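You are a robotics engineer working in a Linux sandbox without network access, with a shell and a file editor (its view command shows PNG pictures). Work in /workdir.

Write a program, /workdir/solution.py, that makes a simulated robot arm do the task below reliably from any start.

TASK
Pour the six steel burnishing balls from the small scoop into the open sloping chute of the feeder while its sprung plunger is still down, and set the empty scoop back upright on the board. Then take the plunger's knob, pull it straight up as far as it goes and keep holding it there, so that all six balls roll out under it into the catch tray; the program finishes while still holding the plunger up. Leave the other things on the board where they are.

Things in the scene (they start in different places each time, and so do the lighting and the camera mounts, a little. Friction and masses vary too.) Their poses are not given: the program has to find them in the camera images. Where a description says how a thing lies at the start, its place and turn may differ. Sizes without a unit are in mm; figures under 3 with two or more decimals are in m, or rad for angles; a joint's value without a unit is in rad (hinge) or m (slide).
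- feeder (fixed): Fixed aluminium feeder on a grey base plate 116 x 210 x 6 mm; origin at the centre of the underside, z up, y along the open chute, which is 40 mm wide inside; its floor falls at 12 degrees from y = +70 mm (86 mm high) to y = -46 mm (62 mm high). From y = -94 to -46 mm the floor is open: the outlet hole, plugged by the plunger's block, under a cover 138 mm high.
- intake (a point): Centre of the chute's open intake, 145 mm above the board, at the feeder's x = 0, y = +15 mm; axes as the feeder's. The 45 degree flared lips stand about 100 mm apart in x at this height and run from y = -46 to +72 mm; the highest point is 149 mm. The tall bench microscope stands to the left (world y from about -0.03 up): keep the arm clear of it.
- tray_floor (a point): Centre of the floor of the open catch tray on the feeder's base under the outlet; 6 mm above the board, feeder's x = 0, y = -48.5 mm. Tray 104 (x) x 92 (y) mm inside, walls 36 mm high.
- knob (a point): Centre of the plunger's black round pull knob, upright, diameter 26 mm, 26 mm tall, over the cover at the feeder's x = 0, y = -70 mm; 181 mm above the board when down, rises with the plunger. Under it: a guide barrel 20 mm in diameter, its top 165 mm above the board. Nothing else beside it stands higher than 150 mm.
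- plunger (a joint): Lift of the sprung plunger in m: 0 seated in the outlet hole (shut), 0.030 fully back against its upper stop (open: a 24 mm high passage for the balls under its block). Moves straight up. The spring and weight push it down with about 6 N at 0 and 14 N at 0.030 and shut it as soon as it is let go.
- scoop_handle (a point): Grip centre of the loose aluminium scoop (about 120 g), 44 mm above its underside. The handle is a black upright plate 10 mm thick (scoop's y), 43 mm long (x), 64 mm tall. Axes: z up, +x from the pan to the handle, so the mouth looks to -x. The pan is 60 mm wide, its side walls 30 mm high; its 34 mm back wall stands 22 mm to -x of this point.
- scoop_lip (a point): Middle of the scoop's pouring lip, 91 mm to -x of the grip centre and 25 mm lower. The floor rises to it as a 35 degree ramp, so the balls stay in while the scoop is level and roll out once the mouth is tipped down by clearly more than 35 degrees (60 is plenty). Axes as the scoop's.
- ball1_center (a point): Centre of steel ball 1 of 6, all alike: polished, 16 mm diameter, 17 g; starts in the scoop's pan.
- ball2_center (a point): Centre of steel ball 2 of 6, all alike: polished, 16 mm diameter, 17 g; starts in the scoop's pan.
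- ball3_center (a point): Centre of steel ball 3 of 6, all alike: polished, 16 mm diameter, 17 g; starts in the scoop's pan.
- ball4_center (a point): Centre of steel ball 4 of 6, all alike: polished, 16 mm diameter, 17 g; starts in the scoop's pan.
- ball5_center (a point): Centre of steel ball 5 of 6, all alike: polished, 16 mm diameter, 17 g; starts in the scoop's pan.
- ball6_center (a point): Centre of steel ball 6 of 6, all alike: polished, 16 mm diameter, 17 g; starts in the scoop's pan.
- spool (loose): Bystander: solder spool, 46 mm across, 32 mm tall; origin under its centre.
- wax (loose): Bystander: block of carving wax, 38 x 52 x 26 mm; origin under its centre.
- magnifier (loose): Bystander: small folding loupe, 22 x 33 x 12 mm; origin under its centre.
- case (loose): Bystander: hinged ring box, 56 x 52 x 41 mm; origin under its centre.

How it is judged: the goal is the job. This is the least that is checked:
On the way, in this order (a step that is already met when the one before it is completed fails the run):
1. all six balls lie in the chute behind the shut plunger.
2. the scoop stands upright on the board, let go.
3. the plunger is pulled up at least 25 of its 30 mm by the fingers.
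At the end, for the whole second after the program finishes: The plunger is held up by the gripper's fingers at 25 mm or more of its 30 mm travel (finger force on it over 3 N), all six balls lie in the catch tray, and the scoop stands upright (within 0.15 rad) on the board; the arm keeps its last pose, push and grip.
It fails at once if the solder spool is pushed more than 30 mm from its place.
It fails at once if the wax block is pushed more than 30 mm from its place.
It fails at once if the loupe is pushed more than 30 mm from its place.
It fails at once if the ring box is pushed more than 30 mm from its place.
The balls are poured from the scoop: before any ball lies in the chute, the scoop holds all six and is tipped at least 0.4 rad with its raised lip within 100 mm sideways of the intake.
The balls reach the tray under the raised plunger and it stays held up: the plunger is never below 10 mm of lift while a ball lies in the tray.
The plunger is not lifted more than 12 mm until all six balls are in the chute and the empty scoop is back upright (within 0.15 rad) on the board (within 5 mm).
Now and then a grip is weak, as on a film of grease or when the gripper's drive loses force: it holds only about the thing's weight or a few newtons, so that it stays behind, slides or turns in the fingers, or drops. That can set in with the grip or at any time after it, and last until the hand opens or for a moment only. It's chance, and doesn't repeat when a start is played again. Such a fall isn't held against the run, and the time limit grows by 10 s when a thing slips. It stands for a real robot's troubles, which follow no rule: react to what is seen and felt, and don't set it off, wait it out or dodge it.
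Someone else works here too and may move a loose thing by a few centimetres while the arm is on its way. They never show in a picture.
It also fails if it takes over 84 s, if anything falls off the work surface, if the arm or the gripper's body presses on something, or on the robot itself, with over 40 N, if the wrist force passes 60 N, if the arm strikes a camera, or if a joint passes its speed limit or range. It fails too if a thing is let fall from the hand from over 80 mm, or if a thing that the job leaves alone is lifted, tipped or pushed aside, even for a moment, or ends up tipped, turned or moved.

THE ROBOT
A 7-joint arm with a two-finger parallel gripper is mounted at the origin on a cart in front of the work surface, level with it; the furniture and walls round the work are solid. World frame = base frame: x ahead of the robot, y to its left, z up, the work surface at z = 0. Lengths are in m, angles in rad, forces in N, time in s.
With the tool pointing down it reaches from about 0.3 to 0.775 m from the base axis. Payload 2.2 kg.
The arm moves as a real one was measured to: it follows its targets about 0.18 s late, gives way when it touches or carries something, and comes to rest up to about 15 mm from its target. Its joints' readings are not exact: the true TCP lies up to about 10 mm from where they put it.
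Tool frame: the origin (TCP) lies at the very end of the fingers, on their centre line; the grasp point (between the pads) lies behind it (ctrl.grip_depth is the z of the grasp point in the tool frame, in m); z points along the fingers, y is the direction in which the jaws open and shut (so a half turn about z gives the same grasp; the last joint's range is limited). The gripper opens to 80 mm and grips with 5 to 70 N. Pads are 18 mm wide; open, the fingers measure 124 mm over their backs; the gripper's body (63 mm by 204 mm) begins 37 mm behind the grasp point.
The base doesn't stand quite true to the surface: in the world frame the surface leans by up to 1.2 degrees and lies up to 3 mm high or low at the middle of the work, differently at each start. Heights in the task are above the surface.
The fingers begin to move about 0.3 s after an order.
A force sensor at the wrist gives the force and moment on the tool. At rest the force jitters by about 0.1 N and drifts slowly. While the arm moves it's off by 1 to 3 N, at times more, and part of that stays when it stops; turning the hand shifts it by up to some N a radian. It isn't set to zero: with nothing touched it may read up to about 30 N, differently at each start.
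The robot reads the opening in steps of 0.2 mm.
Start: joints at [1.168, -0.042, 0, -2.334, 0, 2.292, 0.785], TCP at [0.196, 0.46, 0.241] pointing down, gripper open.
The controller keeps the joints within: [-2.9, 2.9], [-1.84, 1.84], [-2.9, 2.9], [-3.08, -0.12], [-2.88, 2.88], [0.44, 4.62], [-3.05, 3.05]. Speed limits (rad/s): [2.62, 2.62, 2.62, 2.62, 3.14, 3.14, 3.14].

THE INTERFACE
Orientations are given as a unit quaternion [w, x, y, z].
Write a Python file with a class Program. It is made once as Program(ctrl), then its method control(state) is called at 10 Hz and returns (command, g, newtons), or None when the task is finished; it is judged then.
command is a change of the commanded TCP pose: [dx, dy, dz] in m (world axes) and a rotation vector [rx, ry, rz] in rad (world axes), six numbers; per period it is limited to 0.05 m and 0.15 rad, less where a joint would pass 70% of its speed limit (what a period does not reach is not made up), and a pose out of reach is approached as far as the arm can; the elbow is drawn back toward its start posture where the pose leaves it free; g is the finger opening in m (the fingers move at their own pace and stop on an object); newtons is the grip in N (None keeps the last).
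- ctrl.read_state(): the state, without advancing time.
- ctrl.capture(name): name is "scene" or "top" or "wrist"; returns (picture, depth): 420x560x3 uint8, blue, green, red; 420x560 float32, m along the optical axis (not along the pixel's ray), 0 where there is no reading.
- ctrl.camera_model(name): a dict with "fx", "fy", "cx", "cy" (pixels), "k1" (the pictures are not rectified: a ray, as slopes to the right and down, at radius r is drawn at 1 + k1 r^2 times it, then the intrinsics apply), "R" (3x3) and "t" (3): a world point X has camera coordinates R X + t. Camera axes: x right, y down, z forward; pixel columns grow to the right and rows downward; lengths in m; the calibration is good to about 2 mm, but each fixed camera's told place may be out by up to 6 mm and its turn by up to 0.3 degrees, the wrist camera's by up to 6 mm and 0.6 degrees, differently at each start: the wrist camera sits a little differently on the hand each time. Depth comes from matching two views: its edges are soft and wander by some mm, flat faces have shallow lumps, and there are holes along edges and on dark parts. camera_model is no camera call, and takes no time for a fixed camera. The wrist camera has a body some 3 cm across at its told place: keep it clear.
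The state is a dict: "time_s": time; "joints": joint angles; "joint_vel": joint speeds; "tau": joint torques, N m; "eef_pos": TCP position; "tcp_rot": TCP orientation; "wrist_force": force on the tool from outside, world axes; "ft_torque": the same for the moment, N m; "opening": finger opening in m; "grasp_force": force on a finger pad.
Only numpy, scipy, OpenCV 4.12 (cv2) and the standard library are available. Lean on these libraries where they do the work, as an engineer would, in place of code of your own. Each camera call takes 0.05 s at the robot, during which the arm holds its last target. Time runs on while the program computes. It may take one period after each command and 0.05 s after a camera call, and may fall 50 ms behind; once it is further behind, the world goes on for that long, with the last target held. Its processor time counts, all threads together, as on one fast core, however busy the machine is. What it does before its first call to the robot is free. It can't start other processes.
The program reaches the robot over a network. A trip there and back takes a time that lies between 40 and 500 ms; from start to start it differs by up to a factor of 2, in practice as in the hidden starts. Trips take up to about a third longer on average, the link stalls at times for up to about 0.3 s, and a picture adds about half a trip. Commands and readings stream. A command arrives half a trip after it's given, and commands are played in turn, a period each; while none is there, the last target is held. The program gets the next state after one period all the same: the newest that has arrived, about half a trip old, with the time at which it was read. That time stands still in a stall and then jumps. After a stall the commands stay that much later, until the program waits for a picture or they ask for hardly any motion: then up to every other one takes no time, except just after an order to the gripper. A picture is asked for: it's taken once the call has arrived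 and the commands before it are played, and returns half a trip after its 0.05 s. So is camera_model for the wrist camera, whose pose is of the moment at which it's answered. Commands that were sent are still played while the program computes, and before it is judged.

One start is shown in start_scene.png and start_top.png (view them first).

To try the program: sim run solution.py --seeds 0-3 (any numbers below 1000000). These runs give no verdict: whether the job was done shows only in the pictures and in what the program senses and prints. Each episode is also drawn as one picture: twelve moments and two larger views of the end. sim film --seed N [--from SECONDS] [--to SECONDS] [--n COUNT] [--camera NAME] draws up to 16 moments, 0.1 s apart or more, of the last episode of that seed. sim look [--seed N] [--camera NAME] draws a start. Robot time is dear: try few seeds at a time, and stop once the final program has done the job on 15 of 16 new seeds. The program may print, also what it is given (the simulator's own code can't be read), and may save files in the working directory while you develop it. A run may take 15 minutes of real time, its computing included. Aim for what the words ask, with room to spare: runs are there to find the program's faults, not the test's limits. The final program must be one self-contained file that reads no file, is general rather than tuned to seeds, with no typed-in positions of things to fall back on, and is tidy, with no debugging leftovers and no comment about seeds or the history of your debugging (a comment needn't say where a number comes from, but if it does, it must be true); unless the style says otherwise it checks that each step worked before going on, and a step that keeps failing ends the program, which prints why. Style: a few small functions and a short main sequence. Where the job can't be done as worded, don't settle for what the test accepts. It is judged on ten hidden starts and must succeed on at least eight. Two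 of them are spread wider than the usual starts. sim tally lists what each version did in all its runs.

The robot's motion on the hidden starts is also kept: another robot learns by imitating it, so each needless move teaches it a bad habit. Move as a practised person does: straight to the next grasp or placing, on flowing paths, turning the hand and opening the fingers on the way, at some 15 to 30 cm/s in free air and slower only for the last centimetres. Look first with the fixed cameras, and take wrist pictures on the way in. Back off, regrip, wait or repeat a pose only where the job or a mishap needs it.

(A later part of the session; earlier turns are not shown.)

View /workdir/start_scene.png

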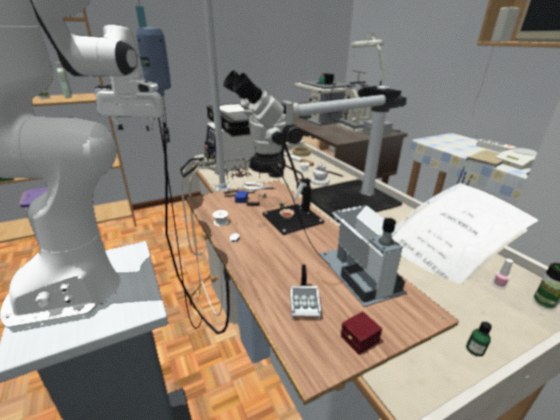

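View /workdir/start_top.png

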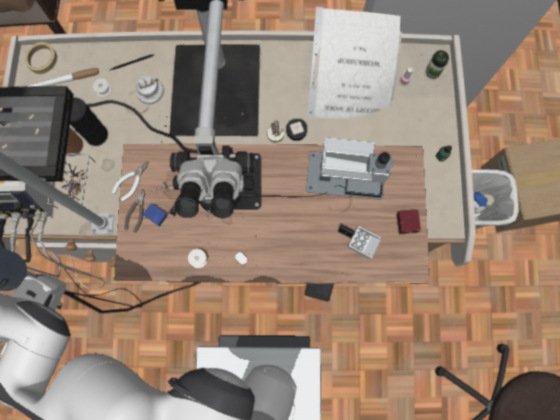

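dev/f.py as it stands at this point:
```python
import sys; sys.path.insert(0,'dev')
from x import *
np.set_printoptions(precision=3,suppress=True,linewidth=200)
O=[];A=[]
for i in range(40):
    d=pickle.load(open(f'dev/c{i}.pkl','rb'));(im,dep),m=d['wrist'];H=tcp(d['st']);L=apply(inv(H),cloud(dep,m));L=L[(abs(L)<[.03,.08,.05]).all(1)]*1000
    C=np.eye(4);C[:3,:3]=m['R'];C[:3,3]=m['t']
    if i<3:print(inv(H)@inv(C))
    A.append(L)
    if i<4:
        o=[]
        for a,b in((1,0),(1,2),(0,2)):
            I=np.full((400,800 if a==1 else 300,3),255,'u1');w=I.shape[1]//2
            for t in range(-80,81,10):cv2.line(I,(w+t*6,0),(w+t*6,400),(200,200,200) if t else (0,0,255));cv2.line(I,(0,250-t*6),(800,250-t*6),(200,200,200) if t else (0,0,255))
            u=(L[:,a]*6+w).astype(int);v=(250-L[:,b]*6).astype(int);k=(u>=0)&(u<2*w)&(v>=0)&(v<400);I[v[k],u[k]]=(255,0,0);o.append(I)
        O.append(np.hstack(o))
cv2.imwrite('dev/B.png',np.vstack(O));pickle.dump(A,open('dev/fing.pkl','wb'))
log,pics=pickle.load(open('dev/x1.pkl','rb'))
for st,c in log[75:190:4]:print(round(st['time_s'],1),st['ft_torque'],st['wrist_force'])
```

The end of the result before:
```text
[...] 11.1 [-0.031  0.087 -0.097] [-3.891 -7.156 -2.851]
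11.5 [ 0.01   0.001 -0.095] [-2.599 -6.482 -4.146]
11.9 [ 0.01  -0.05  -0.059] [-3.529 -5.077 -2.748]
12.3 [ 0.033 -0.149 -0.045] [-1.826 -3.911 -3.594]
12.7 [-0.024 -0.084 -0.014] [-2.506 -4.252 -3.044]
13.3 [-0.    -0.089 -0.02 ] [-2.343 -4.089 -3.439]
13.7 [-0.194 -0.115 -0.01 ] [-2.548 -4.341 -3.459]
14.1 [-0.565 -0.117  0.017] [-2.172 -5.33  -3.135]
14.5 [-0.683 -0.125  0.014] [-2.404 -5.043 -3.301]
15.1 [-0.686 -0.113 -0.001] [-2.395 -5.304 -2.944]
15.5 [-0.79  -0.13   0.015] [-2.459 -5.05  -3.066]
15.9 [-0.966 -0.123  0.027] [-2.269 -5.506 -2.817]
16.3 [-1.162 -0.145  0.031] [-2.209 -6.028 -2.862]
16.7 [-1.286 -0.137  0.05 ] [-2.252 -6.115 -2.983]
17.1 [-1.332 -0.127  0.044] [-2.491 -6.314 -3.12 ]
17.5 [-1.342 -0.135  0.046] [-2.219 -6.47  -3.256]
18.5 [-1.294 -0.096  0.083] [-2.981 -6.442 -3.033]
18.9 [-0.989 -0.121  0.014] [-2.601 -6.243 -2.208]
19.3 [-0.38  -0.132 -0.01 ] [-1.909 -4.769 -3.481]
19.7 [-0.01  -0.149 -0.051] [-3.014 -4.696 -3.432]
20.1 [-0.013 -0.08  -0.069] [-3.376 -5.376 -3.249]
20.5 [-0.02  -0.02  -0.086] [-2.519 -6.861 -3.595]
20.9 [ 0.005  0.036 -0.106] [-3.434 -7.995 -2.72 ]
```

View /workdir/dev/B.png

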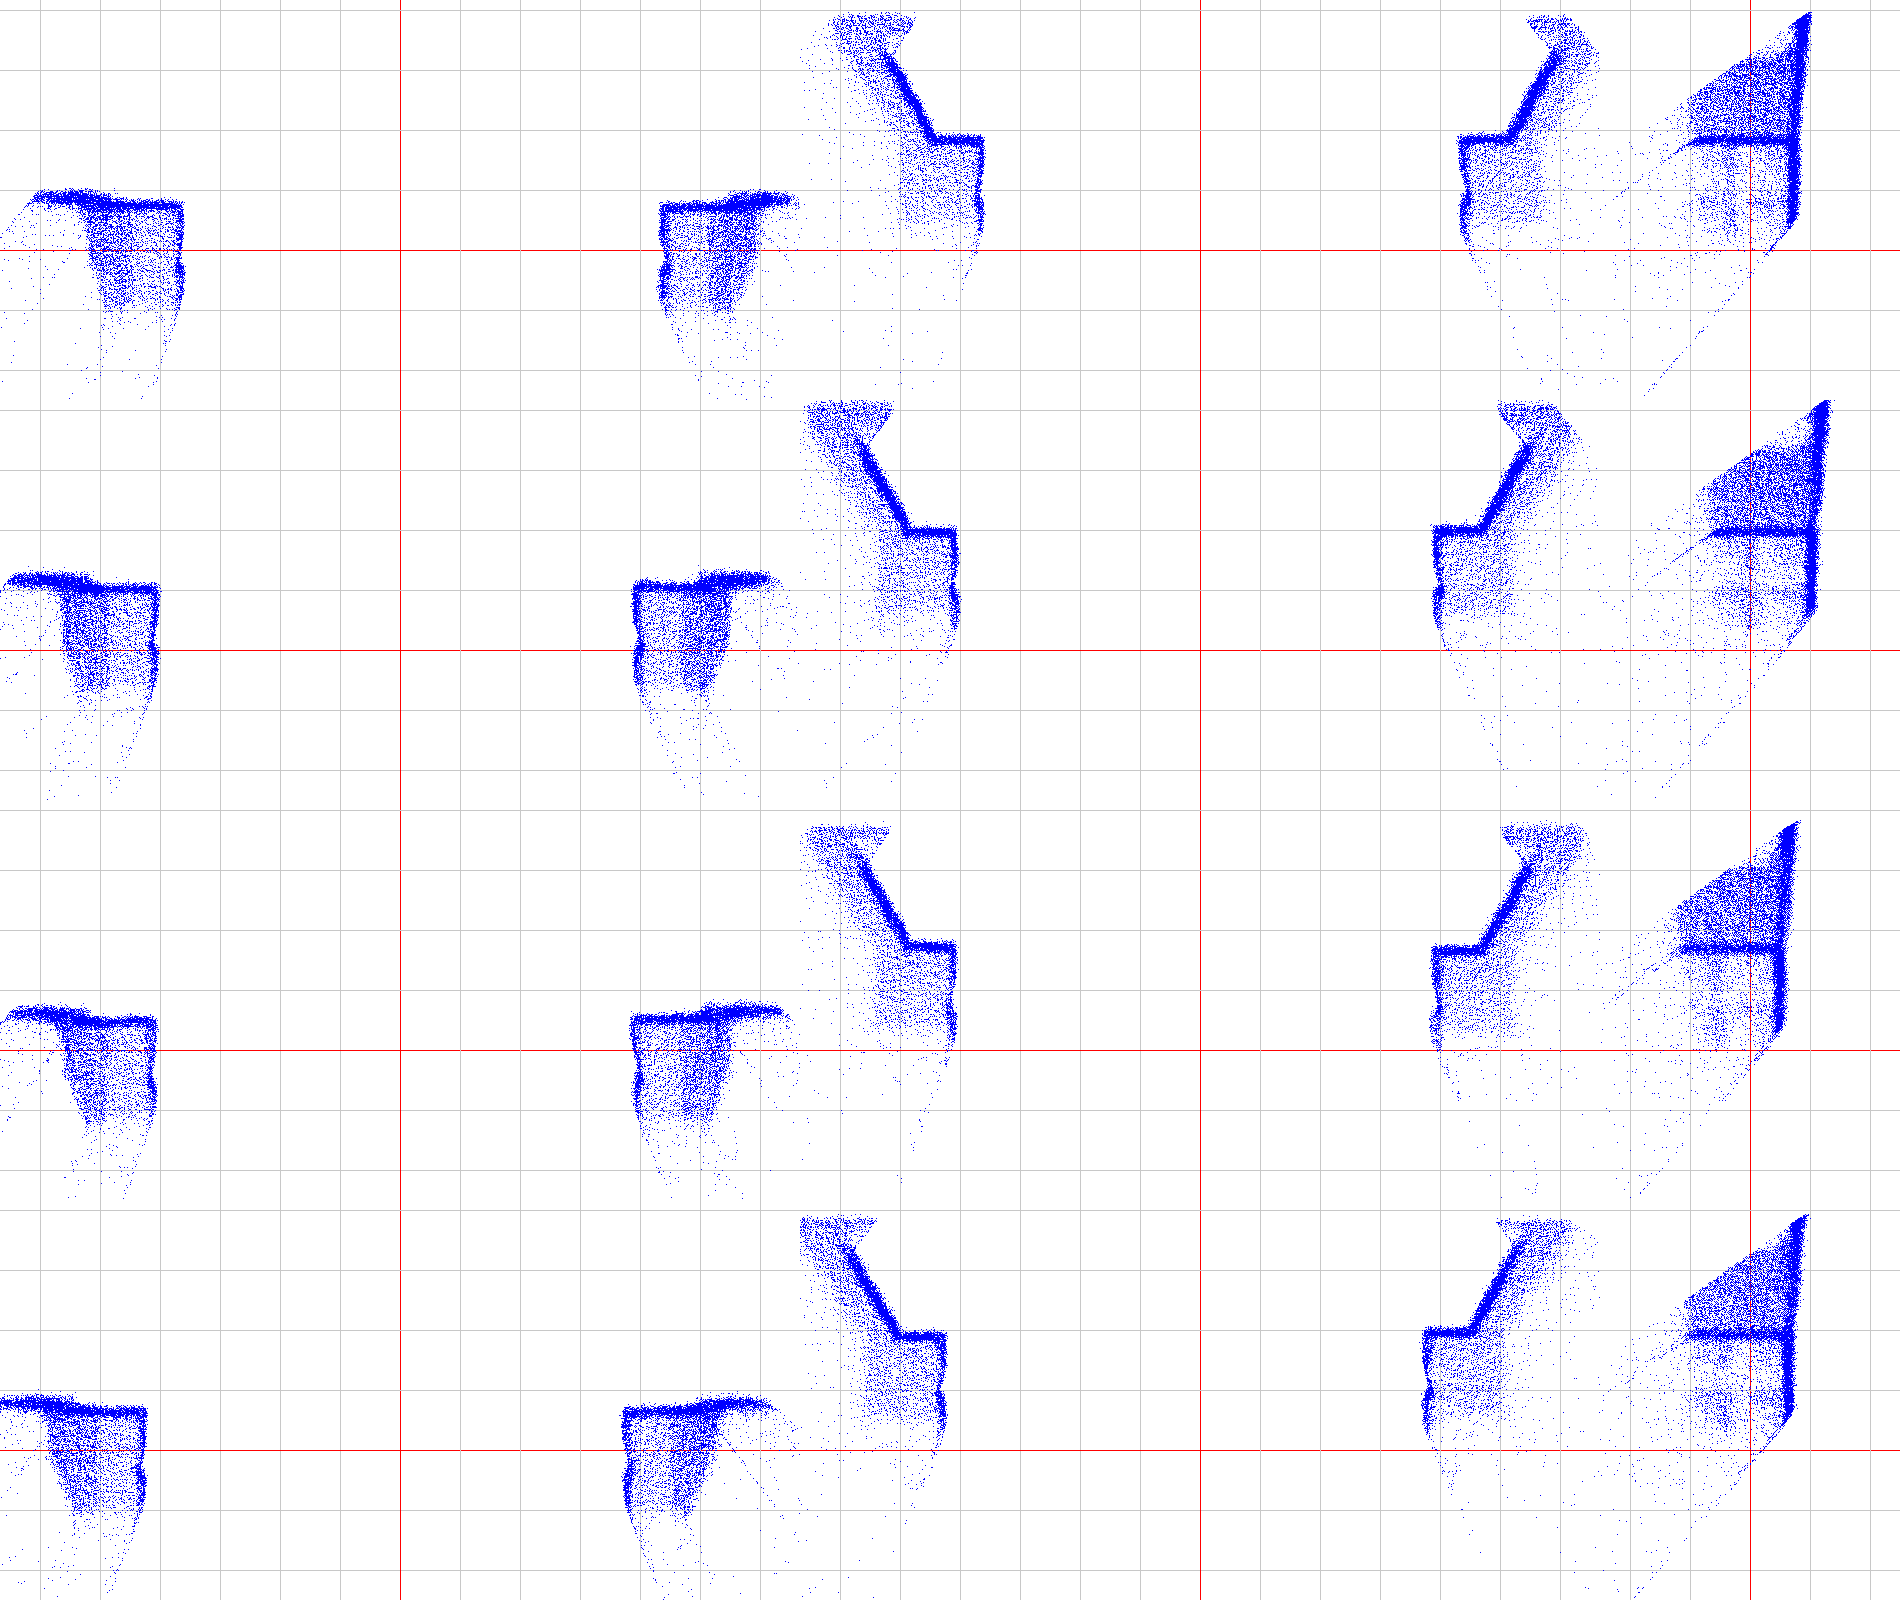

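```bash
cd /workdir; cat > solution.py <<'E'
"""Pour the balls from the scoop into the feeder, set the scoop down, then pull and hold the plunger.

Poses are 4x4 matrices in the world frame. The hand's frame sits at the TCP, with z running up the
hand, y along the jaws and x toward the wrist camera. Motions are generators, one step per period.
"""
from collections import deque
from itertools import product

import cv2
import numpy as np
from numpy.linalg import inv, norm
from scipy.ndimage import maximum_filter
from scipy.signal import fftconvolve
from scipy.spatial import cKDTree
from scipy.spatial.transform import Rotation as Rot

BOARD = np.array([[0.32, -0.45], [0.70, 0.40]])     # extent of the work board
LANE = [(0.24, 0.33), (0.30, 0.13), (0.31, -0.04)]  # way past the front of the microscope
MARGIN = 0.014                                      # wanted gap between robot and surroundings
CELL = 0.004                                        # grid of the height maps
BALLS, BALL_RADIUS = 6, 0.008
KNOB_Y, KNOB_TOP, KNOB_WIDTH = -0.070, 0.194, 0.026
GRIP_FORCE = 70.0
TRIES = 4


class Mishap(Exception):
    """A step went wrong and may be tried again."""


class Failure(Exception):
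    """The job cannot go on."""


# ---------------------------------------------------------------- poses

def pose(xyz=(0, 0, 0), yaw=0.0, tilt=(0, 0)):
    """Pose turned by yaw about z, then tilted by a rotation vector in its own xy plane."""
    T = np.eye(4)
    T[:3, :3] = (Rot.from_rotvec([0, 0, yaw]) * Rot.from_rotvec([*tilt, 0])).as_matrix()
    T[:3, 3] = xyz
    return T


def to_vec(T):
    """(x, y, z, yaw, tilt), with the yaw wrapped where the last joint's range ends."""
    R = Rot.from_matrix(T[:3, :3])
    _, _, z, w = R.as_quat()
    yaw = (2 * np.arctan2(z, w) + 2.8) % (2 * np.pi) - 2.8
    return np.r_[T[:3, 3], yaw, (Rot.from_rotvec([0, 0, -yaw]) * R).as_rotvec()[:2]]


def to_pose(v):
    return pose(v[:3], v[3], v[4:])


def apply(T, points):
    return np.asarray(points) @ T[:3, :3].T + T[:3, 3]


def raised(T, height):
    return pose((0, 0, height)) @ T


def difference(A, B):
    """Shift and rotation vector, in world axes, that take pose B to pose A."""
    return np.r_[A[:3, 3] - B[:3, 3], Rot.from_matrix(A[:3, :3] @ B[:3, :3].T).as_rotvec()]


def within(points, lo, hi):
    return ((points > lo) & (points < hi)).all(axis=1)


# ---------------------------------------------------------------- shapes (sizes in mm)

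def face(corner, a, b):
    """Points (m) and normals on the parallelogram spanned by a and b."""
    s, t = np.meshgrid(*(np.linspace(0, 1, int(norm(e) / 2) + 2) for e in (a, b)))
    points = (corner + np.outer(s, a) + np.outer(t, b)) / 1000
    normal = np.cross(a, b)
    return np.hstack([points, np.tile(normal / norm(normal), (len(points), 1))])


def block(lo, hi):
    x, y, z = np.diag(np.subtract(hi, lo))
    return np.vstack([face(lo + z, x, y), face(lo, x, z), face(lo + y, x, z), face(lo, y, z), face(lo + x, y, z)])


def post(y, r, z0, z1):
    rim = [np.array([r * np.cos(a), y + r * np.sin(a), z0]) for a in np.linspace(0, 2 * np.pi, 17)]
    top = face((-0.7 * r, y - 0.7 * r, z1), (1.4 * r, 0, 0), (0, 1.4 * r, 0))
    return np.vstack([top] + [face(p, q - p, (0, 0, z1 - z0)) for p, q in zip(rim, rim[1:])])


class Shape:
    """The sampled surface of a thing, and the box (m) in which it may hold balls."""

    def __init__(self, faces, hollow=None):
        self.points, self.normals = np.hsplit(np.vstack(faces), 2)
        self.tree = cKDTree(self.points)
        self.lo, self.hi = self.points.min(axis=0), self.points.max(axis=0)
        self.hollow = hollow

    def near(self, T, points, gap):
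        return within(apply(inv(T), points), self.lo - gap, self.hi + gap)


SIDES = (-1, 1)
SCOOP = Shape(  # origin on the underside, below the grip centre
    [block((-21, -5, 2), (21.5, 5, 64)), face((-23, -29, 0), (0, 58, 0), (0, 0, 34)),
     face((-66, -29, 2), (43, 0, 0), (0, 58, 0)), face((-66, -29, 2), (-25, 0, 17), (0, 58, 0))]
    + [face((-91, s * 29, 0), (68, 0, 0), (0, 0, 30)) for s in SIDES],
    hollow=((-0.090, -0.028, 0.002), (-0.024, 0.028, 0.034)))
FEEDER = Shape(
    [face((-20, -46, 62), (40, 0, 0), (0, 116, 24)), face((-20, 70, 86), (40, 0, 0), (0, 0, 60)),
     block((-24, -98, 62), (24, -45, 138)), post(-70, 10, 138, 168), post(-70, 13, 168, 194)]
    + [face((s * 20.5, -46, 50), (0, 118, 0), (0, 0, 71)) for s in SIDES]
    + [face((s * 23, -48, 121), (0, 120, 0), (s * 27, 0, 27)) for s in SIDES]
    + [face((s * 52, -95, 6), (0, 93, 0), (0, 0, 36)) for s in SIDES],
    hollow=((-0.020, -0.046, 0.060), (0.020, 0.070, 0.120)))
LIP = pose((-0.091, 0, 0.019))


def fingertips(opening):
    """The faces of the two finger pads that the wrist camera sees."""
    y = 500 * opening
    return Shape([f for s in SIDES for f in (
        face((-9, s * y, 2), (18, 0, 0), (0, 0, 16.5)), face((-9, s * y, 18.5), (18, 0, 0), (0, s * 8, 0)),
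        face((9, s * y, 2), (0, s * 14, 0), (0, 0, 16.5)), face((-9, s * (y + 8), 18.5), (18, 0, 0), (0, s * 8, 14)))])


# ---------------------------------------------------------------- perception

def unproject(depth, model, step=1):
    """Depth picture to points in the camera's frame."""
    v, u = np.multiply(np.nonzero(depth[::step, ::step]), step)
    ray = drawn = np.c_[(u - model["cx"]) / model["fx"], (v - model["cy"]) / model["fy"]]
    for _ in range(3):
        ray = drawn / (1 + model["k1"] * (ray ** 2).sum(axis=1, keepdims=True))
    return np.c_[ray, np.ones(len(ray))] * depth[v, u, None]


def camera_pose(model):
    return inv(np.vstack([np.c_[model["R"], model["t"]], [0, 0, 0, 1]]))


def without_edges(depth):
    """Drop the readings smeared between a near and a far surface."""
    kernel = np.ones((3, 3), np.uint8)
    jump = cv2.dilate(depth, kernel) - cv2.erode(np.where(depth > 0, depth, np.float32(9)), kernel)
    return np.where(jump < 0.03, depth, 0)


def fit_board(points):
    """Frame that lies in the board's surface, nearly the world frame."""
    points = points[within(points, [*BOARD[0], -0.025], [*BOARD[1], 0.025])][::3]
    A, keep = np.c_[points[:, :2], np.ones(len(points))], slice(None)
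    for tolerance in (0.01, 0.006, 0.004, 0.003):
        a, b, c = plane = np.linalg.lstsq(A[keep], points[keep, 2], rcond=None)[0]
        keep = abs(A @ plane - points[:, 2]) < tolerance
    return pose((0, 0, c), tilt=(b, -a))


def relief(points, lo, hi):
    """Height map, as soft as the depth pictures."""
    heights = np.zeros(np.ceil((hi - lo) / CELL).astype(int), np.float32)
    cells = ((points[:, :2] - lo) // CELL).astype(int)
    keep = within(cells, -1, heights.shape)
    np.maximum.at(heights, tuple(cells[keep].T), points[keep, 2].astype(np.float32))
    return cv2.blur(cv2.dilate(heights, np.ones((3, 3))), (3, 3))


def search(shape, board, points):
    """Rough pose of a thing standing on the board, by matching its height map at every yaw."""
    points = apply(inv(board), points)
    points = points[within(points, [*BOARD[0], 0.01], [BOARD[1, 0], 0.08, 0.21])]
    reach = np.full(2, norm(shape.points[:, :2], axis=1).max() + 0.012)
    lo = BOARD[0] - reach
    heights, matches = relief(points, lo, (BOARD[1, 0], 0.03) + reach), []
    for yaw in np.radians(np.arange(0, 360, 12)):
        template = relief(apply(pose(yaw=yaw), shape.points[::3]), -reach, reach)
        mask = cv2.dilate((template > 0).astype(np.float32), np.ones((3, 3)))
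        cost, _, cell, _ = cv2.minMaxLoc(cv2.matchTemplate(heights, template, cv2.TM_SQDIFF, mask=mask))
        matches.append((cost / (template ** 2).sum(), *(lo + reach + CELL * np.flip(cell)), yaw))
    _, x, y, yaw = min(matches)
    return board @ pose((x, y, 0), yaw)


SLIDE, SHIFT, UPRIGHT, FREE = [0, 1, 5], [0, 1, 2], [0, 1, 2, 5], [0, 1, 2, 3, 4, 5]


def fit(shape, T, points, freedom):
    """Refine a pose by point-to-plane ICP. Returns it with the share of nearby points it explains."""
    points = points[shape.near(T, points, 0.015)]
    if len(points) < 150:
        return T, 0.0
    points = points[::len(points) // 700 + 1]
    for tolerance in np.geomspace(0.012, 0.002, 14):
        local = apply(inv(T), points)
        distance, nearest = shape.tree.query(local)
        normal, weight = shape.normals[nearest], 1 / (1 + (distance / tolerance) ** 4)
        J = np.c_[normal, np.cross(local, normal)][:, freedom] * weight[:, None]
        error = ((local - shape.points[nearest]) * normal).sum(axis=1) * weight
        step = np.zeros(6)
        step[freedom] = np.linalg.lstsq(J, error, rcond=1e-3)[0]
        T = T @ pose(step[:3], step[5], step[3:5])
    inside = within(local, shape.lo + (0, 0, 0.004), shape.hi)
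    if shape.hollow:
        inside &= (distance < 0.003) | ~within(local, *shape.hollow)
    return T, np.sum(distance[inside] < 0.003) / max(inside.sum(), 0.15 * len(points))


def count_balls(shape, T, points):
    """Balls seen in a thing's hollow: its foreign points vote for the centres of spheres."""
    (lo, hi), cell = np.array(shape.hollow), 0.0015
    local = apply(inv(T), points)
    local = local[within(local, lo, hi)]
    local = local[shape.tree.query(local)[0] > 0.003]
    seen = np.histogramdd(local, [np.arange(a - cell, b + 2 * cell, cell) for a, b in zip(lo, hi)])[0] > 0
    offset = cell * np.mgrid[-6:7, -6:7, -6:7]
    radius = norm(offset, axis=0)
    shell = np.exp(-((radius - BALL_RADIUS) / 0.0012) ** 2) * (offset[2] <= 0.003) - (radius < 0.0055)
    votes = fftconvolve(seen, shell, mode="same")
    peaks = np.argwhere((votes == maximum_filter(votes, size=3)) & (votes > 25))
    centres = []
    for peak in peaks[np.argsort(-votes[tuple(peaks.T)])]:
        if all(norm(peak - c) * cell > 1.5 * BALL_RADIUS for c in centres):
            centres.append(peak)
    return len(centres)


# ---------------------------------------------------------------- the arm's body

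LINKS = [pose((a, 0, 0), tilt=(twist * np.pi / 2, 0)) @ pose((0, 0, d)) for a, d, twist in (
    (0, 0.333, 0), (0, 0, -1), (0, 0.316, 1), (0.0825, 0, 1), (-0.0825, 0.384, -1), (0, 0, 1), (0.088, 0, 1))]
FLANGE = pose((0, 0, 0.219), -np.pi / 4, (np.pi, 0))
REST = np.array([0, -0.042, 0, -2.334, 0, 2.292, 0])
EASY_JOINTS = np.array([[-2.7, -1.6, -2.7, -3.02, -2.0, 0.7, -2.9], [2.7, 1.6, 2.7, -0.9, 2.0, 4.0, 2.9]])
HAND = 7
BODY = [  # rounded boxes: link, corner, corner, radius
    (4, (-0.055, -0.055, -0.380), (0.055, 0.060, 0.050), 0.045),
    (4, (-0.055, 0.000, -0.200), (0.055, 0.130, 0.055), 0.045),
    (5, (-0.050, -0.050, -0.045), (0.132, 0.082, 0.056), 0.040),
    (HAND, (-0.048, -0.048, 0.112), (0.048, 0.048, 0.220), 0.030),
    (HAND, (-0.032, -0.102, 0.046), (0.032, 0.102, 0.167), 0.010),
    (HAND, (0.064, -0.024, 0.072), (0.104, 0.016, 0.112), 0.015)]


def link_poses(q):
    """Poses of the seven links and of the hand."""
    T, poses = np.eye(4), []
    for link, c, s in zip(LINKS, np.cos(q), np.sin(q)):
        T = T @ link @ [[c, -s, 0, 0], [s, c, 0, 0], [0, 0, 1, 0], [0, 0, 0, 1]]
        poses.append(T)
    return np.array(poses + [T @ FLANGE])


def solve_joints(hand, q=None):
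    """Joints for a pose of the hand with the elbow drawn to its rest; None where that is a strain."""
    rounds = 2
    if q is None:
        bearing = np.arctan2(hand[1, 3], hand[0, 3])
        q, rounds = np.array([bearing, 0.2, 0, -2.1, 0, 2.3, bearing + np.pi / 4 - to_vec(hand)[3]]), 7
    for _ in range(rounds):
        links = link_poses(q)
        axes = links[:7, :3, 2]
        J = np.hstack([np.cross(axes, links[HAND, :3, 3] - links[:7, :3, 3]), axes]).T
        error, pull = difference(hand, links[HAND]), 0.3 * (REST - q) * (0, 1, 1, 1, 1, 1, 0)
        step = pull + J.T @ np.linalg.solve(J @ J.T + 1e-5 * np.eye(6), error - J @ pull)
        q = q + step / max(1, abs(step).max() / 0.5)
    return q if norm(error[:3]) < 0.05 and within(q[None], *EASY_JOINTS)[0] else None


class Surroundings:
    """The feeder and whatever else the cameras saw, for checking the arm's way."""

    def __init__(self, board, feeder, seen):
        points = np.vstack([apply(feeder, FEEDER.points), seen])
        self.points = points[np.unique((points // 0.007) @ (1, 1e3, 1e6), return_index=True)[1]]
        microscope = (apply(inv(board), self.points)[:, 2] > 0.17) & ~FEEDER.near(feeder, self.points, 0.01)
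        self.berth = 0.015 * microscope
        self.tree = cKDTree(self.points)

    def gap_to_box(self, T, lo, hi, radius):
        centre, half = np.add(lo, hi) / 2, np.subtract(hi, lo) / 2
        near = self.tree.query_ball_point(apply(T, centre), norm(half) + 0.03, return_sorted=False)
        if not near:
            return np.inf
        d = abs((self.points[near] - T[:3, 3]) @ T[:3, :3] - centre) - half + radius
        return (norm(np.maximum(d, 0), axis=1) + np.minimum(d.max(axis=1), 0) - radius - self.berth[near]).min()

    def gap(self, hands, opening, held=None, enough=-np.inf, joined=False):
        """Least gap over these poses of the hand; held is the scoop's pose in it. Gives up below enough."""
        y = opening / 2
        boxes = BODY + [(HAND, (-0.009, -y - 0.015, 0), (0.009, y + 0.015, 0.02), 0.003),
                        (HAND, (-0.012, -y - 0.023, 0.02), (0.012, y + 0.023, 0.046), 0.003)]
        least, q = np.inf, None
        for hand in hands:
            q = solve_joints(hand, q if joined else None)
            if q is None:
                return -np.inf
            links = [*link_poses(q)[:HAND], hand]
            least = min(least, *(self.gap_to_box(links[link], *box) for link, *box in boxes))
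            if held is not None:
                least = min(least, self.gap_to_box(hand @ held, SCOOP.lo, (0.022, 0.03, 0.034), 0.004))
            if least < enough:
                break
        return least


# ---------------------------------------------------------------- planning

def trajectory(waypoints, speed=0.25, turn_rate=1.1):
    """One pose vector per period along the waypoints, with rounded corners and soft ends."""
    waypoints = np.array(waypoints)
    legs = np.diff(waypoints, axis=0)
    times = np.r_[0, np.cumsum(np.maximum(norm(legs[:, :3], axis=1) / speed, norm(legs[:, 3:], axis=1) / turn_rate))]
    ticks = np.arange(-0.2, times[-1] + 0.4, 0.1)
    return np.array([np.convolve(np.interp(ticks, times, c), (0.2, 0.3, 0.3, 0.2), "valid") for c in waypoints.T]).T


def first_clear(options, gap, what):
    """The first option that keeps the margin, or else the one with the widest gap."""
    best, widest = None, 0.002
    for option in options:
        found = gap(option, widest)
        if found > widest:
            best, widest = option, found
        if widest >= MARGIN:
            break
    if best is None:
        raise Failure(f"no free {what}")
    return best


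def plan_route(world, start, goal, opening, held=None, lane=()):
    """Quickest clear trajectory from start to goal, bent through a point above the lower of them."""
    a, b = to_vec(start), to_vec(goal)
    lead = [np.r_[xy, 0.2, a[3:] + share * (b - a)[3:]] for xy, share in zip(lane, (0, 0.4, 0.7))]
    low, high = (b, lead[-1]) if lead else sorted((a, b), key=lambda v: v[2])
    routes = []
    for lift, shift, share in product((0.02, 0.07, 0.12, 0.17, 0.21),
                                      ((0, 0), (-0.06, 0), (-0.04, -0.07), (0.04, -0.05)), (0, 0.3, 0.7)):
        via = low + np.r_[shift, lift, share * (high - low)[3:]]
        routes.append(trajectory([a, *lead, via, b]))
    routes.sort(key=len)
    skip = len(trajectory([a, *lead])) - 6 if lead else 0

    def gap(route, enough):
        samples = route[skip + 2:-2] if low is a or lead else route[-3:1:-1]
        return world.gap(map(to_pose, samples), opening, held, enough, joined=True)

    return first_clear(routes, gap, "way for the arm")


class Grasp:
    """A way to hold the handle: by its faces (turn pi) or its ends, the hand leaning about the jaws' axis."""

    def __init__(self, turn, lean):
        self.hand = pose((0, 0, 0.050), turn, (0, lean)) @ pose((0, 0, -0.009))
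        self.width = 0.010 if turn == np.pi else 0.043
        self.opening = self.width + 0.028
        self.cost = 4 * abs(lean)

    def poses(self, scoop):
        """The hand clear above the handle, and round it."""
        return [scoop @ self.hand @ pose((0, 0, back)) for back in (0.055, 0)]


GRASPS = [Grasp(turn, lean) for turn in (np.pi, np.pi / 2, -np.pi / 2) for lean in (0, -0.2, 0.2, -0.4, 0.4)]
POURS = list(product(np.radians(np.arange(0, 360, 30)), (0.018, 0.030, 0.006)))  # scoop's yaw, aim along the chute


def pour_poses(feeder, held, pour):
    """The hand on arriving over the intake, just before the balls roll, and with the scoop fully tipped."""
    yaw, aim = pour
    return [feeder @ pose((0, aim, height), yaw) @ pose((short, 0, 0), tilt=(0, -tip)) @ inv(held @ LIP)
            for short, height, tip in ((0.025, 0.192, 0.2), (0.012, 0.172, 0.55), (0.010, 0.163, 0.98))]


def plan_pour(world, scoop, feeder, start):
    """The grasp and the pour that take the least leaning and turning and keep clear of everything."""
    grasp_gaps, options = {}, []
    for grasp in GRASPS:
        grasp_gaps[grasp] = world.gap(grasp.poses(scoop), grasp.opening)
        yaw = to_vec(scoop @ grasp.hand)[3]
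        for pour in POURS if grasp_gaps[grasp] > 0 else ():
            turn = abs(to_vec(feeder @ pose(yaw=pour[0]) @ grasp.hand)[3] - yaw)
            cost = grasp.cost + turn + 0.3 * abs(yaw - to_vec(start)[3]) + 30 * abs(pour[1] - POURS[0][1])
            options.append((cost, grasp, pour))

    def gap(option, enough):
        _, grasp, pour = option
        if grasp_gaps[grasp] <= enough:
            return grasp_gaps[grasp]
        held = inv(grasp.hand)
        return min(grasp_gaps[grasp], world.gap(pour_poses(feeder, held, pour)[::-1], grasp.width, held, enough))

    return first_clear(sorted(options, key=lambda o: o[0]), gap, "way to take the scoop and pour")[1:]
E
cat > dev/off.py <<'E'
import sys,pickle,time; sys.path.insert(0,'.')
from solution import *
np.set_printoptions(precision=3,suppress=True,linewidth=200)
log,pics=pickle.load(open('dev/x1.pkl','rb'))
for name,n,_,m,st in pics:
    print(name,st['joints'],solve_joints(link_poses(st['joints'])[7]))
O=[]
for i in range(40):
    d=pickle.load(open(f'dev/c{i}.pkl','rb'));(im,dep),m=d['wrist'];H=link_poses(d['st']['joints'])[7]
    P=apply(inv(H)@camera_pose(m),unproject(dep,m,2));T,q=fit(fingertips(d['st']['opening']),np.eye(4),P,SHIFT);O.append([*T[:3,3]*1000,q])
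O=np.array(O);print(O.mean(0),O.std(0),O.min(0),O.max(0),O[:4])
W=[]
for i in range(40):
    d=pickle.load(open(f'dev/c{i}.pkl','rb'));t0=time.process_time();cl=[];ob=[]
    for n in('scene','top'):
        (im,dep),m=d[n];C=camera_pose(m);cl.append(apply(C,unproject(dep,m)));ob.append(apply(C,unproject(without_edges(dep),m,2)))
    B=fit_board(cl[0]);P=cl[0]
    P=np.vstack([apply(B@inv(fit_board(c)),c) for c in cl]);ob=np.vstack([apply(B@inv(fit_board(c)),c) for c in ob])
    F,qf=fit(FEEDER,search(FEEDER,B,P),P,SLIDE);S,qs=fit(SCOOP,search(SCOOP,B,P),P,SLIDE)
    ob=ob[within(apply(inv(B),ob),(.33,-.6,.015),(.85,.25,.6))&~FEEDER.near(F,ob,.025)&~SCOOP.near(S,ob,.015)]
    w=Surroundings(B,F,ob);t1=time.process_time();H=link_poses(d['st']['joints'])[7];W.append((B,F,S,ob))
    print(i,to_vec(S)[[0,1,3]],to_vec(F)[[0,1,3]],f'{qs:.2f} {qf:.2f}',len(w.points),end=' ')
    try:
        g,p=plan_pour(w,S,F,H);t2=time.process_time();held=inv(g.hand);pp=pour_poses(F,held,p)
        print('G',to_vec(g.hand)[[3,5]],np.degrees(p[0]).round(),p[1],'gaps',round(w.gap(g.poses(S),g.opening)*1e3),round(w.gap(pp,g.width,held)*1e3),end=' ')
        r=plan_route(w,H,g.poses(S)[0],g.opening,lane=LANE);t3=time.process_time()
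        print(len(r),round(w.gap(map(to_pose,r),g.opening,joined=True)*1e3),end=' ')
        r=plan_route(w,raised(g.poses(S)[1],.025),pp[0],g.width,held);t4=time.process_time()
        print(len(r),round(w.gap(map(to_pose,r),g.width,held,joined=True)*1e3),'t',np.diff([t0,t1,t2,t3,t4]).round(2))
    except Failure as e:print(e)
pickle.dump(W,open('dev/W.pkl','wb'))
E
OMP_NUM_THREADS=1 OPENBLAS_NUM_THREADS=1 python3 dev/off.py
```

```text
hover [-0.096  0.035 -0.489 -2.62   0.009  2.632  0.629] [-0.589  0.031 -0.001 -2.62  -0.025  2.632  0.653]
down [-0.397  0.213 -0.172 -2.609  0.169  2.833  0.452] [-0.609  0.209  0.015 -2.612  0.041  2.837  0.544]
grip [-0.451  0.215 -0.116 -2.605  0.125  2.841  0.463] [-0.597  0.213  0.013 -2.606  0.034  2.843  0.529]
lift [-0.507 -0.161 -0.095 -2.586 -0.012  2.42   0.557] [-0.599 -0.161 -0.001 -2.586  0.011  2.42   0.54 ]
lift [-0.508 -0.161 -0.094 -2.586 -0.012  2.42   0.557] [-0.599 -0.161 -0.001 -2.586  0.011  2.42   0.54 ]
pre [-0.335  0.305  0.044 -1.955 -0.012  2.255  2.015] [-0.294  0.304  0.001 -1.955  0.005  2.255  2.004]
p25 [-0.524  0.432  0.106 -1.721  0.338  1.917  1.761] [-0.54   0.433  0.124 -1.721  0.33   1.919  1.766]
p55 [-0.811  0.733  0.287 -1.316  0.551  1.442  1.694] [-0.829  0.737  0.314 -1.318  0.536  1.448  1.702]
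p55 [-0.813  0.734  0.289 -1.316  0.551  1.442  1.694] [-0.83   0.737  0.314 -1.318  0.537  1.448  1.701]
p55 [-0.813  0.734  0.289 -1.316  0.551  1.442  1.694] [-0.83   0.737  0.314 -1.318  0.537  1.448  1.701]
set [-0.61   0.208  0.011 -2.613 -0.035  2.837  0.611] [-0.588  0.208 -0.008 -2.613 -0.022  2.837  0.601]
knobhover [-0.603  0.529  0.071 -1.53  -0.042  2.056 -1.324] [-0.545  0.528 -0.    -1.53  -0.001  2.056 -1.347]
knob [-0.587  0.639  0.042 -1.53  -0.042  2.148 -1.335] [-0.55   0.638 -0.005 -1.53  -0.009  2.149 -1.354]
kgrip [-0.579  0.639  0.032 -1.53  -0.042  2.149 -1.337] [-0.547  0.638 -0.007 -1.53  -0.014  2.149 -1.353]
up [-0.567  0.597  0.018 -1.51  -0.036  2.103 -1.341] [-0.545  0.596 -0.009 -1.51  -0.018  2.104 -1.351]
up [-0.567  0.597  0.018 -1.51  -0.036  2.103 -1.341] [-0.545  0.596 -0.009 -1.51  -0.018  2.104 -1.351]
[-0.261 -0.143 -0.673  0.996] [2.688 2.221 2.51  0.005] [-4.456 -3.935 -6.274  0.977] [5.632 4.87  3.677 1.   ] [[-1.922  3.587 -0.171  0.995]
 [ 1.222 -0.807  1.373  1.   ]
 [-4.133 -0.661 -1.483  1.   ]
 [-2.632 -2.856  0.804  1.   ]]
0 [ 0.369 -0.229  2.052] [ 0.577 -0.227  0.185] 0.86 0.64 4133 G [3.142 0.   ] 120.0 0.018 gaps 179 14 34 65 15 17 t [0.66 0.24 0.04 0.19]
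1 [ 0.358 -0.244  2.716] [ 0.591 -0.296  0.069] 0.86 0.61 3916 
Traceback (most recent call last):
  File "/workdir/dev/off.py", line 25, in <module>
    print('G',to_vec(g.hand)[[3,5]],np.degrees(p[0]).round(),p[1],'gaps',round(w.gap(g.poses(S),g.opening)*1e3),round(w.gap(pp,g.width,held)*1e3),end=' ')
                                                                         ~~~~~^^^^^^^^^^^^^^^^^^^^^^^^^^^^^^^^^
OverflowError: cannot convert float infinity to integer
```

```bash
cd /workdir; sed -i 's/round(w.gap/np.round(w.gap/g; s/^for name,n,_,m,st in pics:/for name,n,_,m,st in []:/' dev/off.py; sed -i 's/18\.5)/17.8)/g; s/(0, 0, 16.5)/(0, 0, 15.8)/g' solution.py; export OMP_NUM_THREADS=1 OPENBLAS_NUM_THREADS=1; python3 dev/off.py
```

```text
[-0.261 -0.145  0.023  0.997] [2.693 2.213 2.507 0.003] [-4.458 -3.935 -5.604  0.988] [5.702 4.853 4.386 1.   ] [[-1.918  3.579  0.558  0.995]
 [ 1.224 -0.8    2.055  1.   ]
 [-4.141 -0.658 -0.799  1.   ]
 [-2.659 -2.862  1.489  1.   ]]
0 [ 0.369 -0.229  2.052] [ 0.577 -0.227  0.185] 0.86 0.64 4133 G [3.142 0.   ] 120.0 0.018 gaps 179.0 14.0 34 65.0 15 17.0 t [0.7  0.14 0.02 0.1 ]
1 [ 0.358 -0.244  2.716] [ 0.591 -0.296  0.069] 0.86 0.61 3916 G [-1.571 -0.2  ] 150.0 0.018 gaps inf 14.0 35 8.0 14 22.0 t [0.59 0.22 0.04 0.14]
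2 [ 0.503 -0.125  0.703] [ 0.595 -0.257 -0.171] 0.80 0.45 3868 G [1.571 0.2  ] 0.0 0.018 gaps 10.0 21.0 37 13.0 21 12.0 t [0.63 0.1  0.19 0.38]
3 [ 0.482 -0.24  -0.745] [ 0.59  -0.31  -0.194] 0.84 0.56 4070 G [3.142 0.   ] 330.0 0.018 gaps 18.0 14.0 36 7.0 20 18.0 t [0.51 0.13 0.03 0.46]
4 [ 0.436 -0.172 -1.571] [ 0.61  -0.253 -0.029] 0.84 0.60 3881 G [1.571 0.   ] 0.0 0.018 gaps 24.0 21.0 33 37.0 20 14.0 t [0.62 0.38 0.03 0.13]
5 [ 0.406 -0.199 -1.736] [ 0.533 -0.212  0.189] 0.79 0.71 3872 G [-1.571  0.   ] 180.0 0.018 gaps 29.0 21.0 33 8.0 15 14.0 t [0.45 0.1  0.02 0.09]
6 [ 0.426 -0.334 -1.754] [ 0.6   -0.318 -0.15 ] 0.79 0.66 4028 G [3.142 0.   ] 330.0 0.018 gaps 18.0 14.0 38 8.0 23 10.0 t [0.52 0.32 0.03 0.78]
7 [ 0.449 -0.205  0.237] [ 0.585 -0.311 -0.116] 0.82 0.55 3991 G [1.571 0.   ] 30.0 0.018 gaps 20.0 15.0 35 15.0 18 14.0 t [0.62 0.15 0.04 0.21]
8 [ 0.429 -0.258  0.855] [ 0.593 -0.188 -0.122] 0.85 0.62 3971 G [1.571 0.   ] 30.0 0.018 gaps 28.0 15.0 36 28.0 22 21.0 t [0.61 0.18 0.04 0.31]
9 [ 0.385 -0.25  -1.83 ] [ 0.596 -0.26  -0.186] 0.75 0.62 4023 G [3.142 0.   ] 210.0 0.018 gaps 71.0 15.0 35 -15.0 14 29.0 t [0.64 0.35 0.04 0.11]
10 [ 0.406 -0.154  2.772] [ 0.612 -0.235  0.14 ] 0.86 0.51 3813 G [3.142 0.   ] 90.0 0.018 gaps 58.0 16.0 32 56.0 18 29.0 t [0.66 0.39 0.03 0.28]
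11 [ 0.401 -0.282 -2.068] [ 0.578 -0.2    0.117] 0.71 0.59 3956 G [3.142 0.   ] 180.0 0.018 gaps 58.0 21.0 36 -1.0 15 14.0 t [0.66 0.29 0.04 0.16]
12 [ 0.476 -0.301 -0.317] [ 0.551 -0.142 -0.102] 0.83 0.58 4026 G [ 1.571 -0.4  ] 0.0 0.018 gaps 15.0 21.0 38 -inf no free way for the arm
13 [ 0.498 -0.063  0.858] [ 0.617 -0.258 -0.098] 0.72 0.55 3976 no free way to take the scoop and pour
14 [ 0.497 -0.224  1.321] [ 0.603 -0.282 -0.178] 0.75 0.57 3996 G [1.571 0.   ] 60.0 0.018 gaps 28.0 14.0 40 2.0 18 29.0 t [0.65 0.16 0.28 0.39]
15 [ 0.39  -0.194  2.807] [ 0.596 -0.292  0.103] 0.89 0.59 3938 G [-1.571  0.   ] 210.0 0.018 gaps 84.0 15.0 33 26.0 16 15.0 t [0.63 0.24 0.03 0.23]
16 [ 0.428 -0.18  -1.425] [ 0.554 -0.301 -0.033] 0.79 0.58 4020 G [3.142 0.   ] 330.0 0.018 gaps 27.0 14.0 33 -0.0 19 19.0 t [0.63 0.26 0.03 0.23]
17 [ 0.442 -0.129  2.358] [ 0.612 -0.319 -0.136] 0.84 0.63 3848 G [-1.571  0.   ] 90.0 0.018 gaps 23.0 15.0 32 21.0 17 19.0 t [0.54 0.22 0.03 0.19]
18 [ 0.518 -0.33   1.455] [ 0.594 -0.179 -0.047] 0.83 0.54 3872 G [3.142 0.   ] 90.0 0.006 gaps 27.0 16.0 43 30.0 24 11.0 t [0.44 0.14 0.04 0.5 ]
19 [ 0.443 -0.084 -1.456] [ 0.539 -0.203 -0.212] 0.74 0.41 4196 G [ 1.571 -0.4  ] 330.0 0.018 gaps 24.0 14.0 no free way for the arm
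20 [ 0.468 -0.179  1.507] [ 0.591 -0.213  0.013] 0.77 0.62 3823 G [1.571 0.2  ] 0.0 0.018 gaps 49.0 17.0 no free way for the arm
21 [ 0.472 -0.157  3.194] [ 0.587 -0.321 -0.012] 0.76 0.53 3989 G [-1.571  0.   ] 210.0 0.018 gaps 27.0 15.0 34 26.0 17 23.0 t [0.44 0.12 0.02 0.21]
22 [ 0.42  -0.197  0.625] [ 0.593 -0.152  0.051] 0.68 0.47 3980 G [1.571 0.   ] 30.0 0.018 gaps 26.0 14.0 34 3.0 20 14.0 t [0.44 0.13 0.2  0.25]
23 [ 0.449 -0.12   0.951] [ 0.574 -0.128 -0.032] 0.75 0.56 3837 G [-1.571 -0.4  ] 150.0 0.018 gaps 21.0 14.0 no free way for the arm
24 [ 0.458 -0.191  0.066] [ 0.586 -0.246  0.108] 0.85 0.64 3977 G [3.142 0.   ] 330.0 0.018 gaps 34.0 14.0 34 2.0 18 19.0 t [0.6  0.11 0.03 0.24]
25 [ 0.449 -0.199  0.224] [ 0.603 -0.256 -0.05 ] 0.77 0.53 3970 G [ 3.142 -0.2  ] 330.0 0.018 gaps 30.0 14.0 35 10.0 19 14.0 t [0.62 0.18 0.03 0.2 ]
26 [ 0.456 -0.282 -0.731] [ 0.574 -0.167  0.029] 0.89 0.65 4049 G [ 1.571 -0.4  ] 330.0 0.018 gaps 29.0 14.0 no free way for the arm
27 [ 0.515 -0.079  2.579] [ 0.614 -0.295 -0.059] 0.73 0.56 3830 no free way to take the scoop and pour
28 [ 0.414 -0.26  -1.877] [ 0.612 -0.154  0.129] 0.83 0.57 4014 G [ 3.142 -0.2  ] 180.0 0.018 gaps 61.0 18.0 36 16.0 16 18.0 t [0.49 0.31 0.02 0.07]
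29 [ 0.38  -0.218  1.326] [ 0.561 -0.271 -0.079] 0.79 0.57 4043 G [-1.571  0.   ] 90.0 0.03 gaps 34.0 19.0 33 24.0 17 17.0 t [0.61 0.23 0.03 0.1 ]
30 [ 0.46  -0.169  0.917] [ 0.587 -0.203  0.061] 0.65 0.52 3841 G [1.571 0.2  ] 0.0 0.006 gaps 24.0 18.0 34 -2.0 20 15.0 t [0.6  0.23 0.2  0.28]
31 [ 0.474 -0.303 -0.951] [ 0.599 -0.309 -0.012] 0.85 0.52 3831 G [ 1.571 -0.4  ] 330.0 0.018 gaps 20.0 14.0 no free way for the arm
32 [ 0.424 -0.19   2.519] [ 0.616 -0.301 -0.06 ] 0.83 0.57 3986 G [-1.571  0.   ] 90.0 0.03 gaps 64.0 15.0 33 7.0 18 29.0 t [0.64 0.3  0.04 0.17]
33 [ 0.498 -0.398 -1.52 ] [ 0.562 -0.15   0.092] 0.89 0.63 4020 G [3.142 0.   ] 180.0 0.006 gaps 46.0 20.0 42 2.0 21 19.0 t [0.56 0.45 0.04 0.27]
34 [ 0.367 -0.334 -2.752] [ 0.574 -0.21   0.183] 0.79 0.66 4134 G [3.142 0.   ] 180.0 0.018 gaps 32.0 21.0 38 27.0 15 21.0 t [0.62 0.2  0.02 0.09]
35 [ 0.386 -0.248  3.228] [ 0.57  -0.191  0.07 ] 0.84 0.62 3939 G [-1.571  0.   ] 180.0 0.018 gaps 36.0 21.0 35 10.0 13 18.0 t [0.45 0.19 0.03 0.1 ]
36 [ 0.392 -0.19   1.689] [ 0.57  -0.293  0.102] 0.88 0.61 3840 G [-1.571  0.   ] 90.0 0.03 gaps 37.0 17.0 33 25.0 15 14.0 t [0.57 0.19 0.03 0.17]
37 [ 0.364 -0.243 -2.764] [ 0.585 -0.17  -0.007] 0.76 0.58 3746 G [-1.571  0.   ] 180.0 0.03 gaps inf 15.0 34 17.0 15 16.0 t [0.59 0.25 0.03 0.16]
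38 [ 0.43  -0.308 -0.727] [ 0.548 -0.199  0.044] 0.85 0.48 3978 G [-1.571  0.2  ] 330.0 0.018 gaps 34.0 14.0 44 21.0 21 4.0 t [0.57 0.2  0.03 0.76]
39 [ 0.374 -0.208  3.124] [ 0.575 -0.261 -0.061] 0.87 0.59 3797 G [-1.571  0.   ] 210.0 0.018 gaps 89.0 15.0 33 15.0 14 17.0 t [0.6  0.21 0.03 0.14]
```

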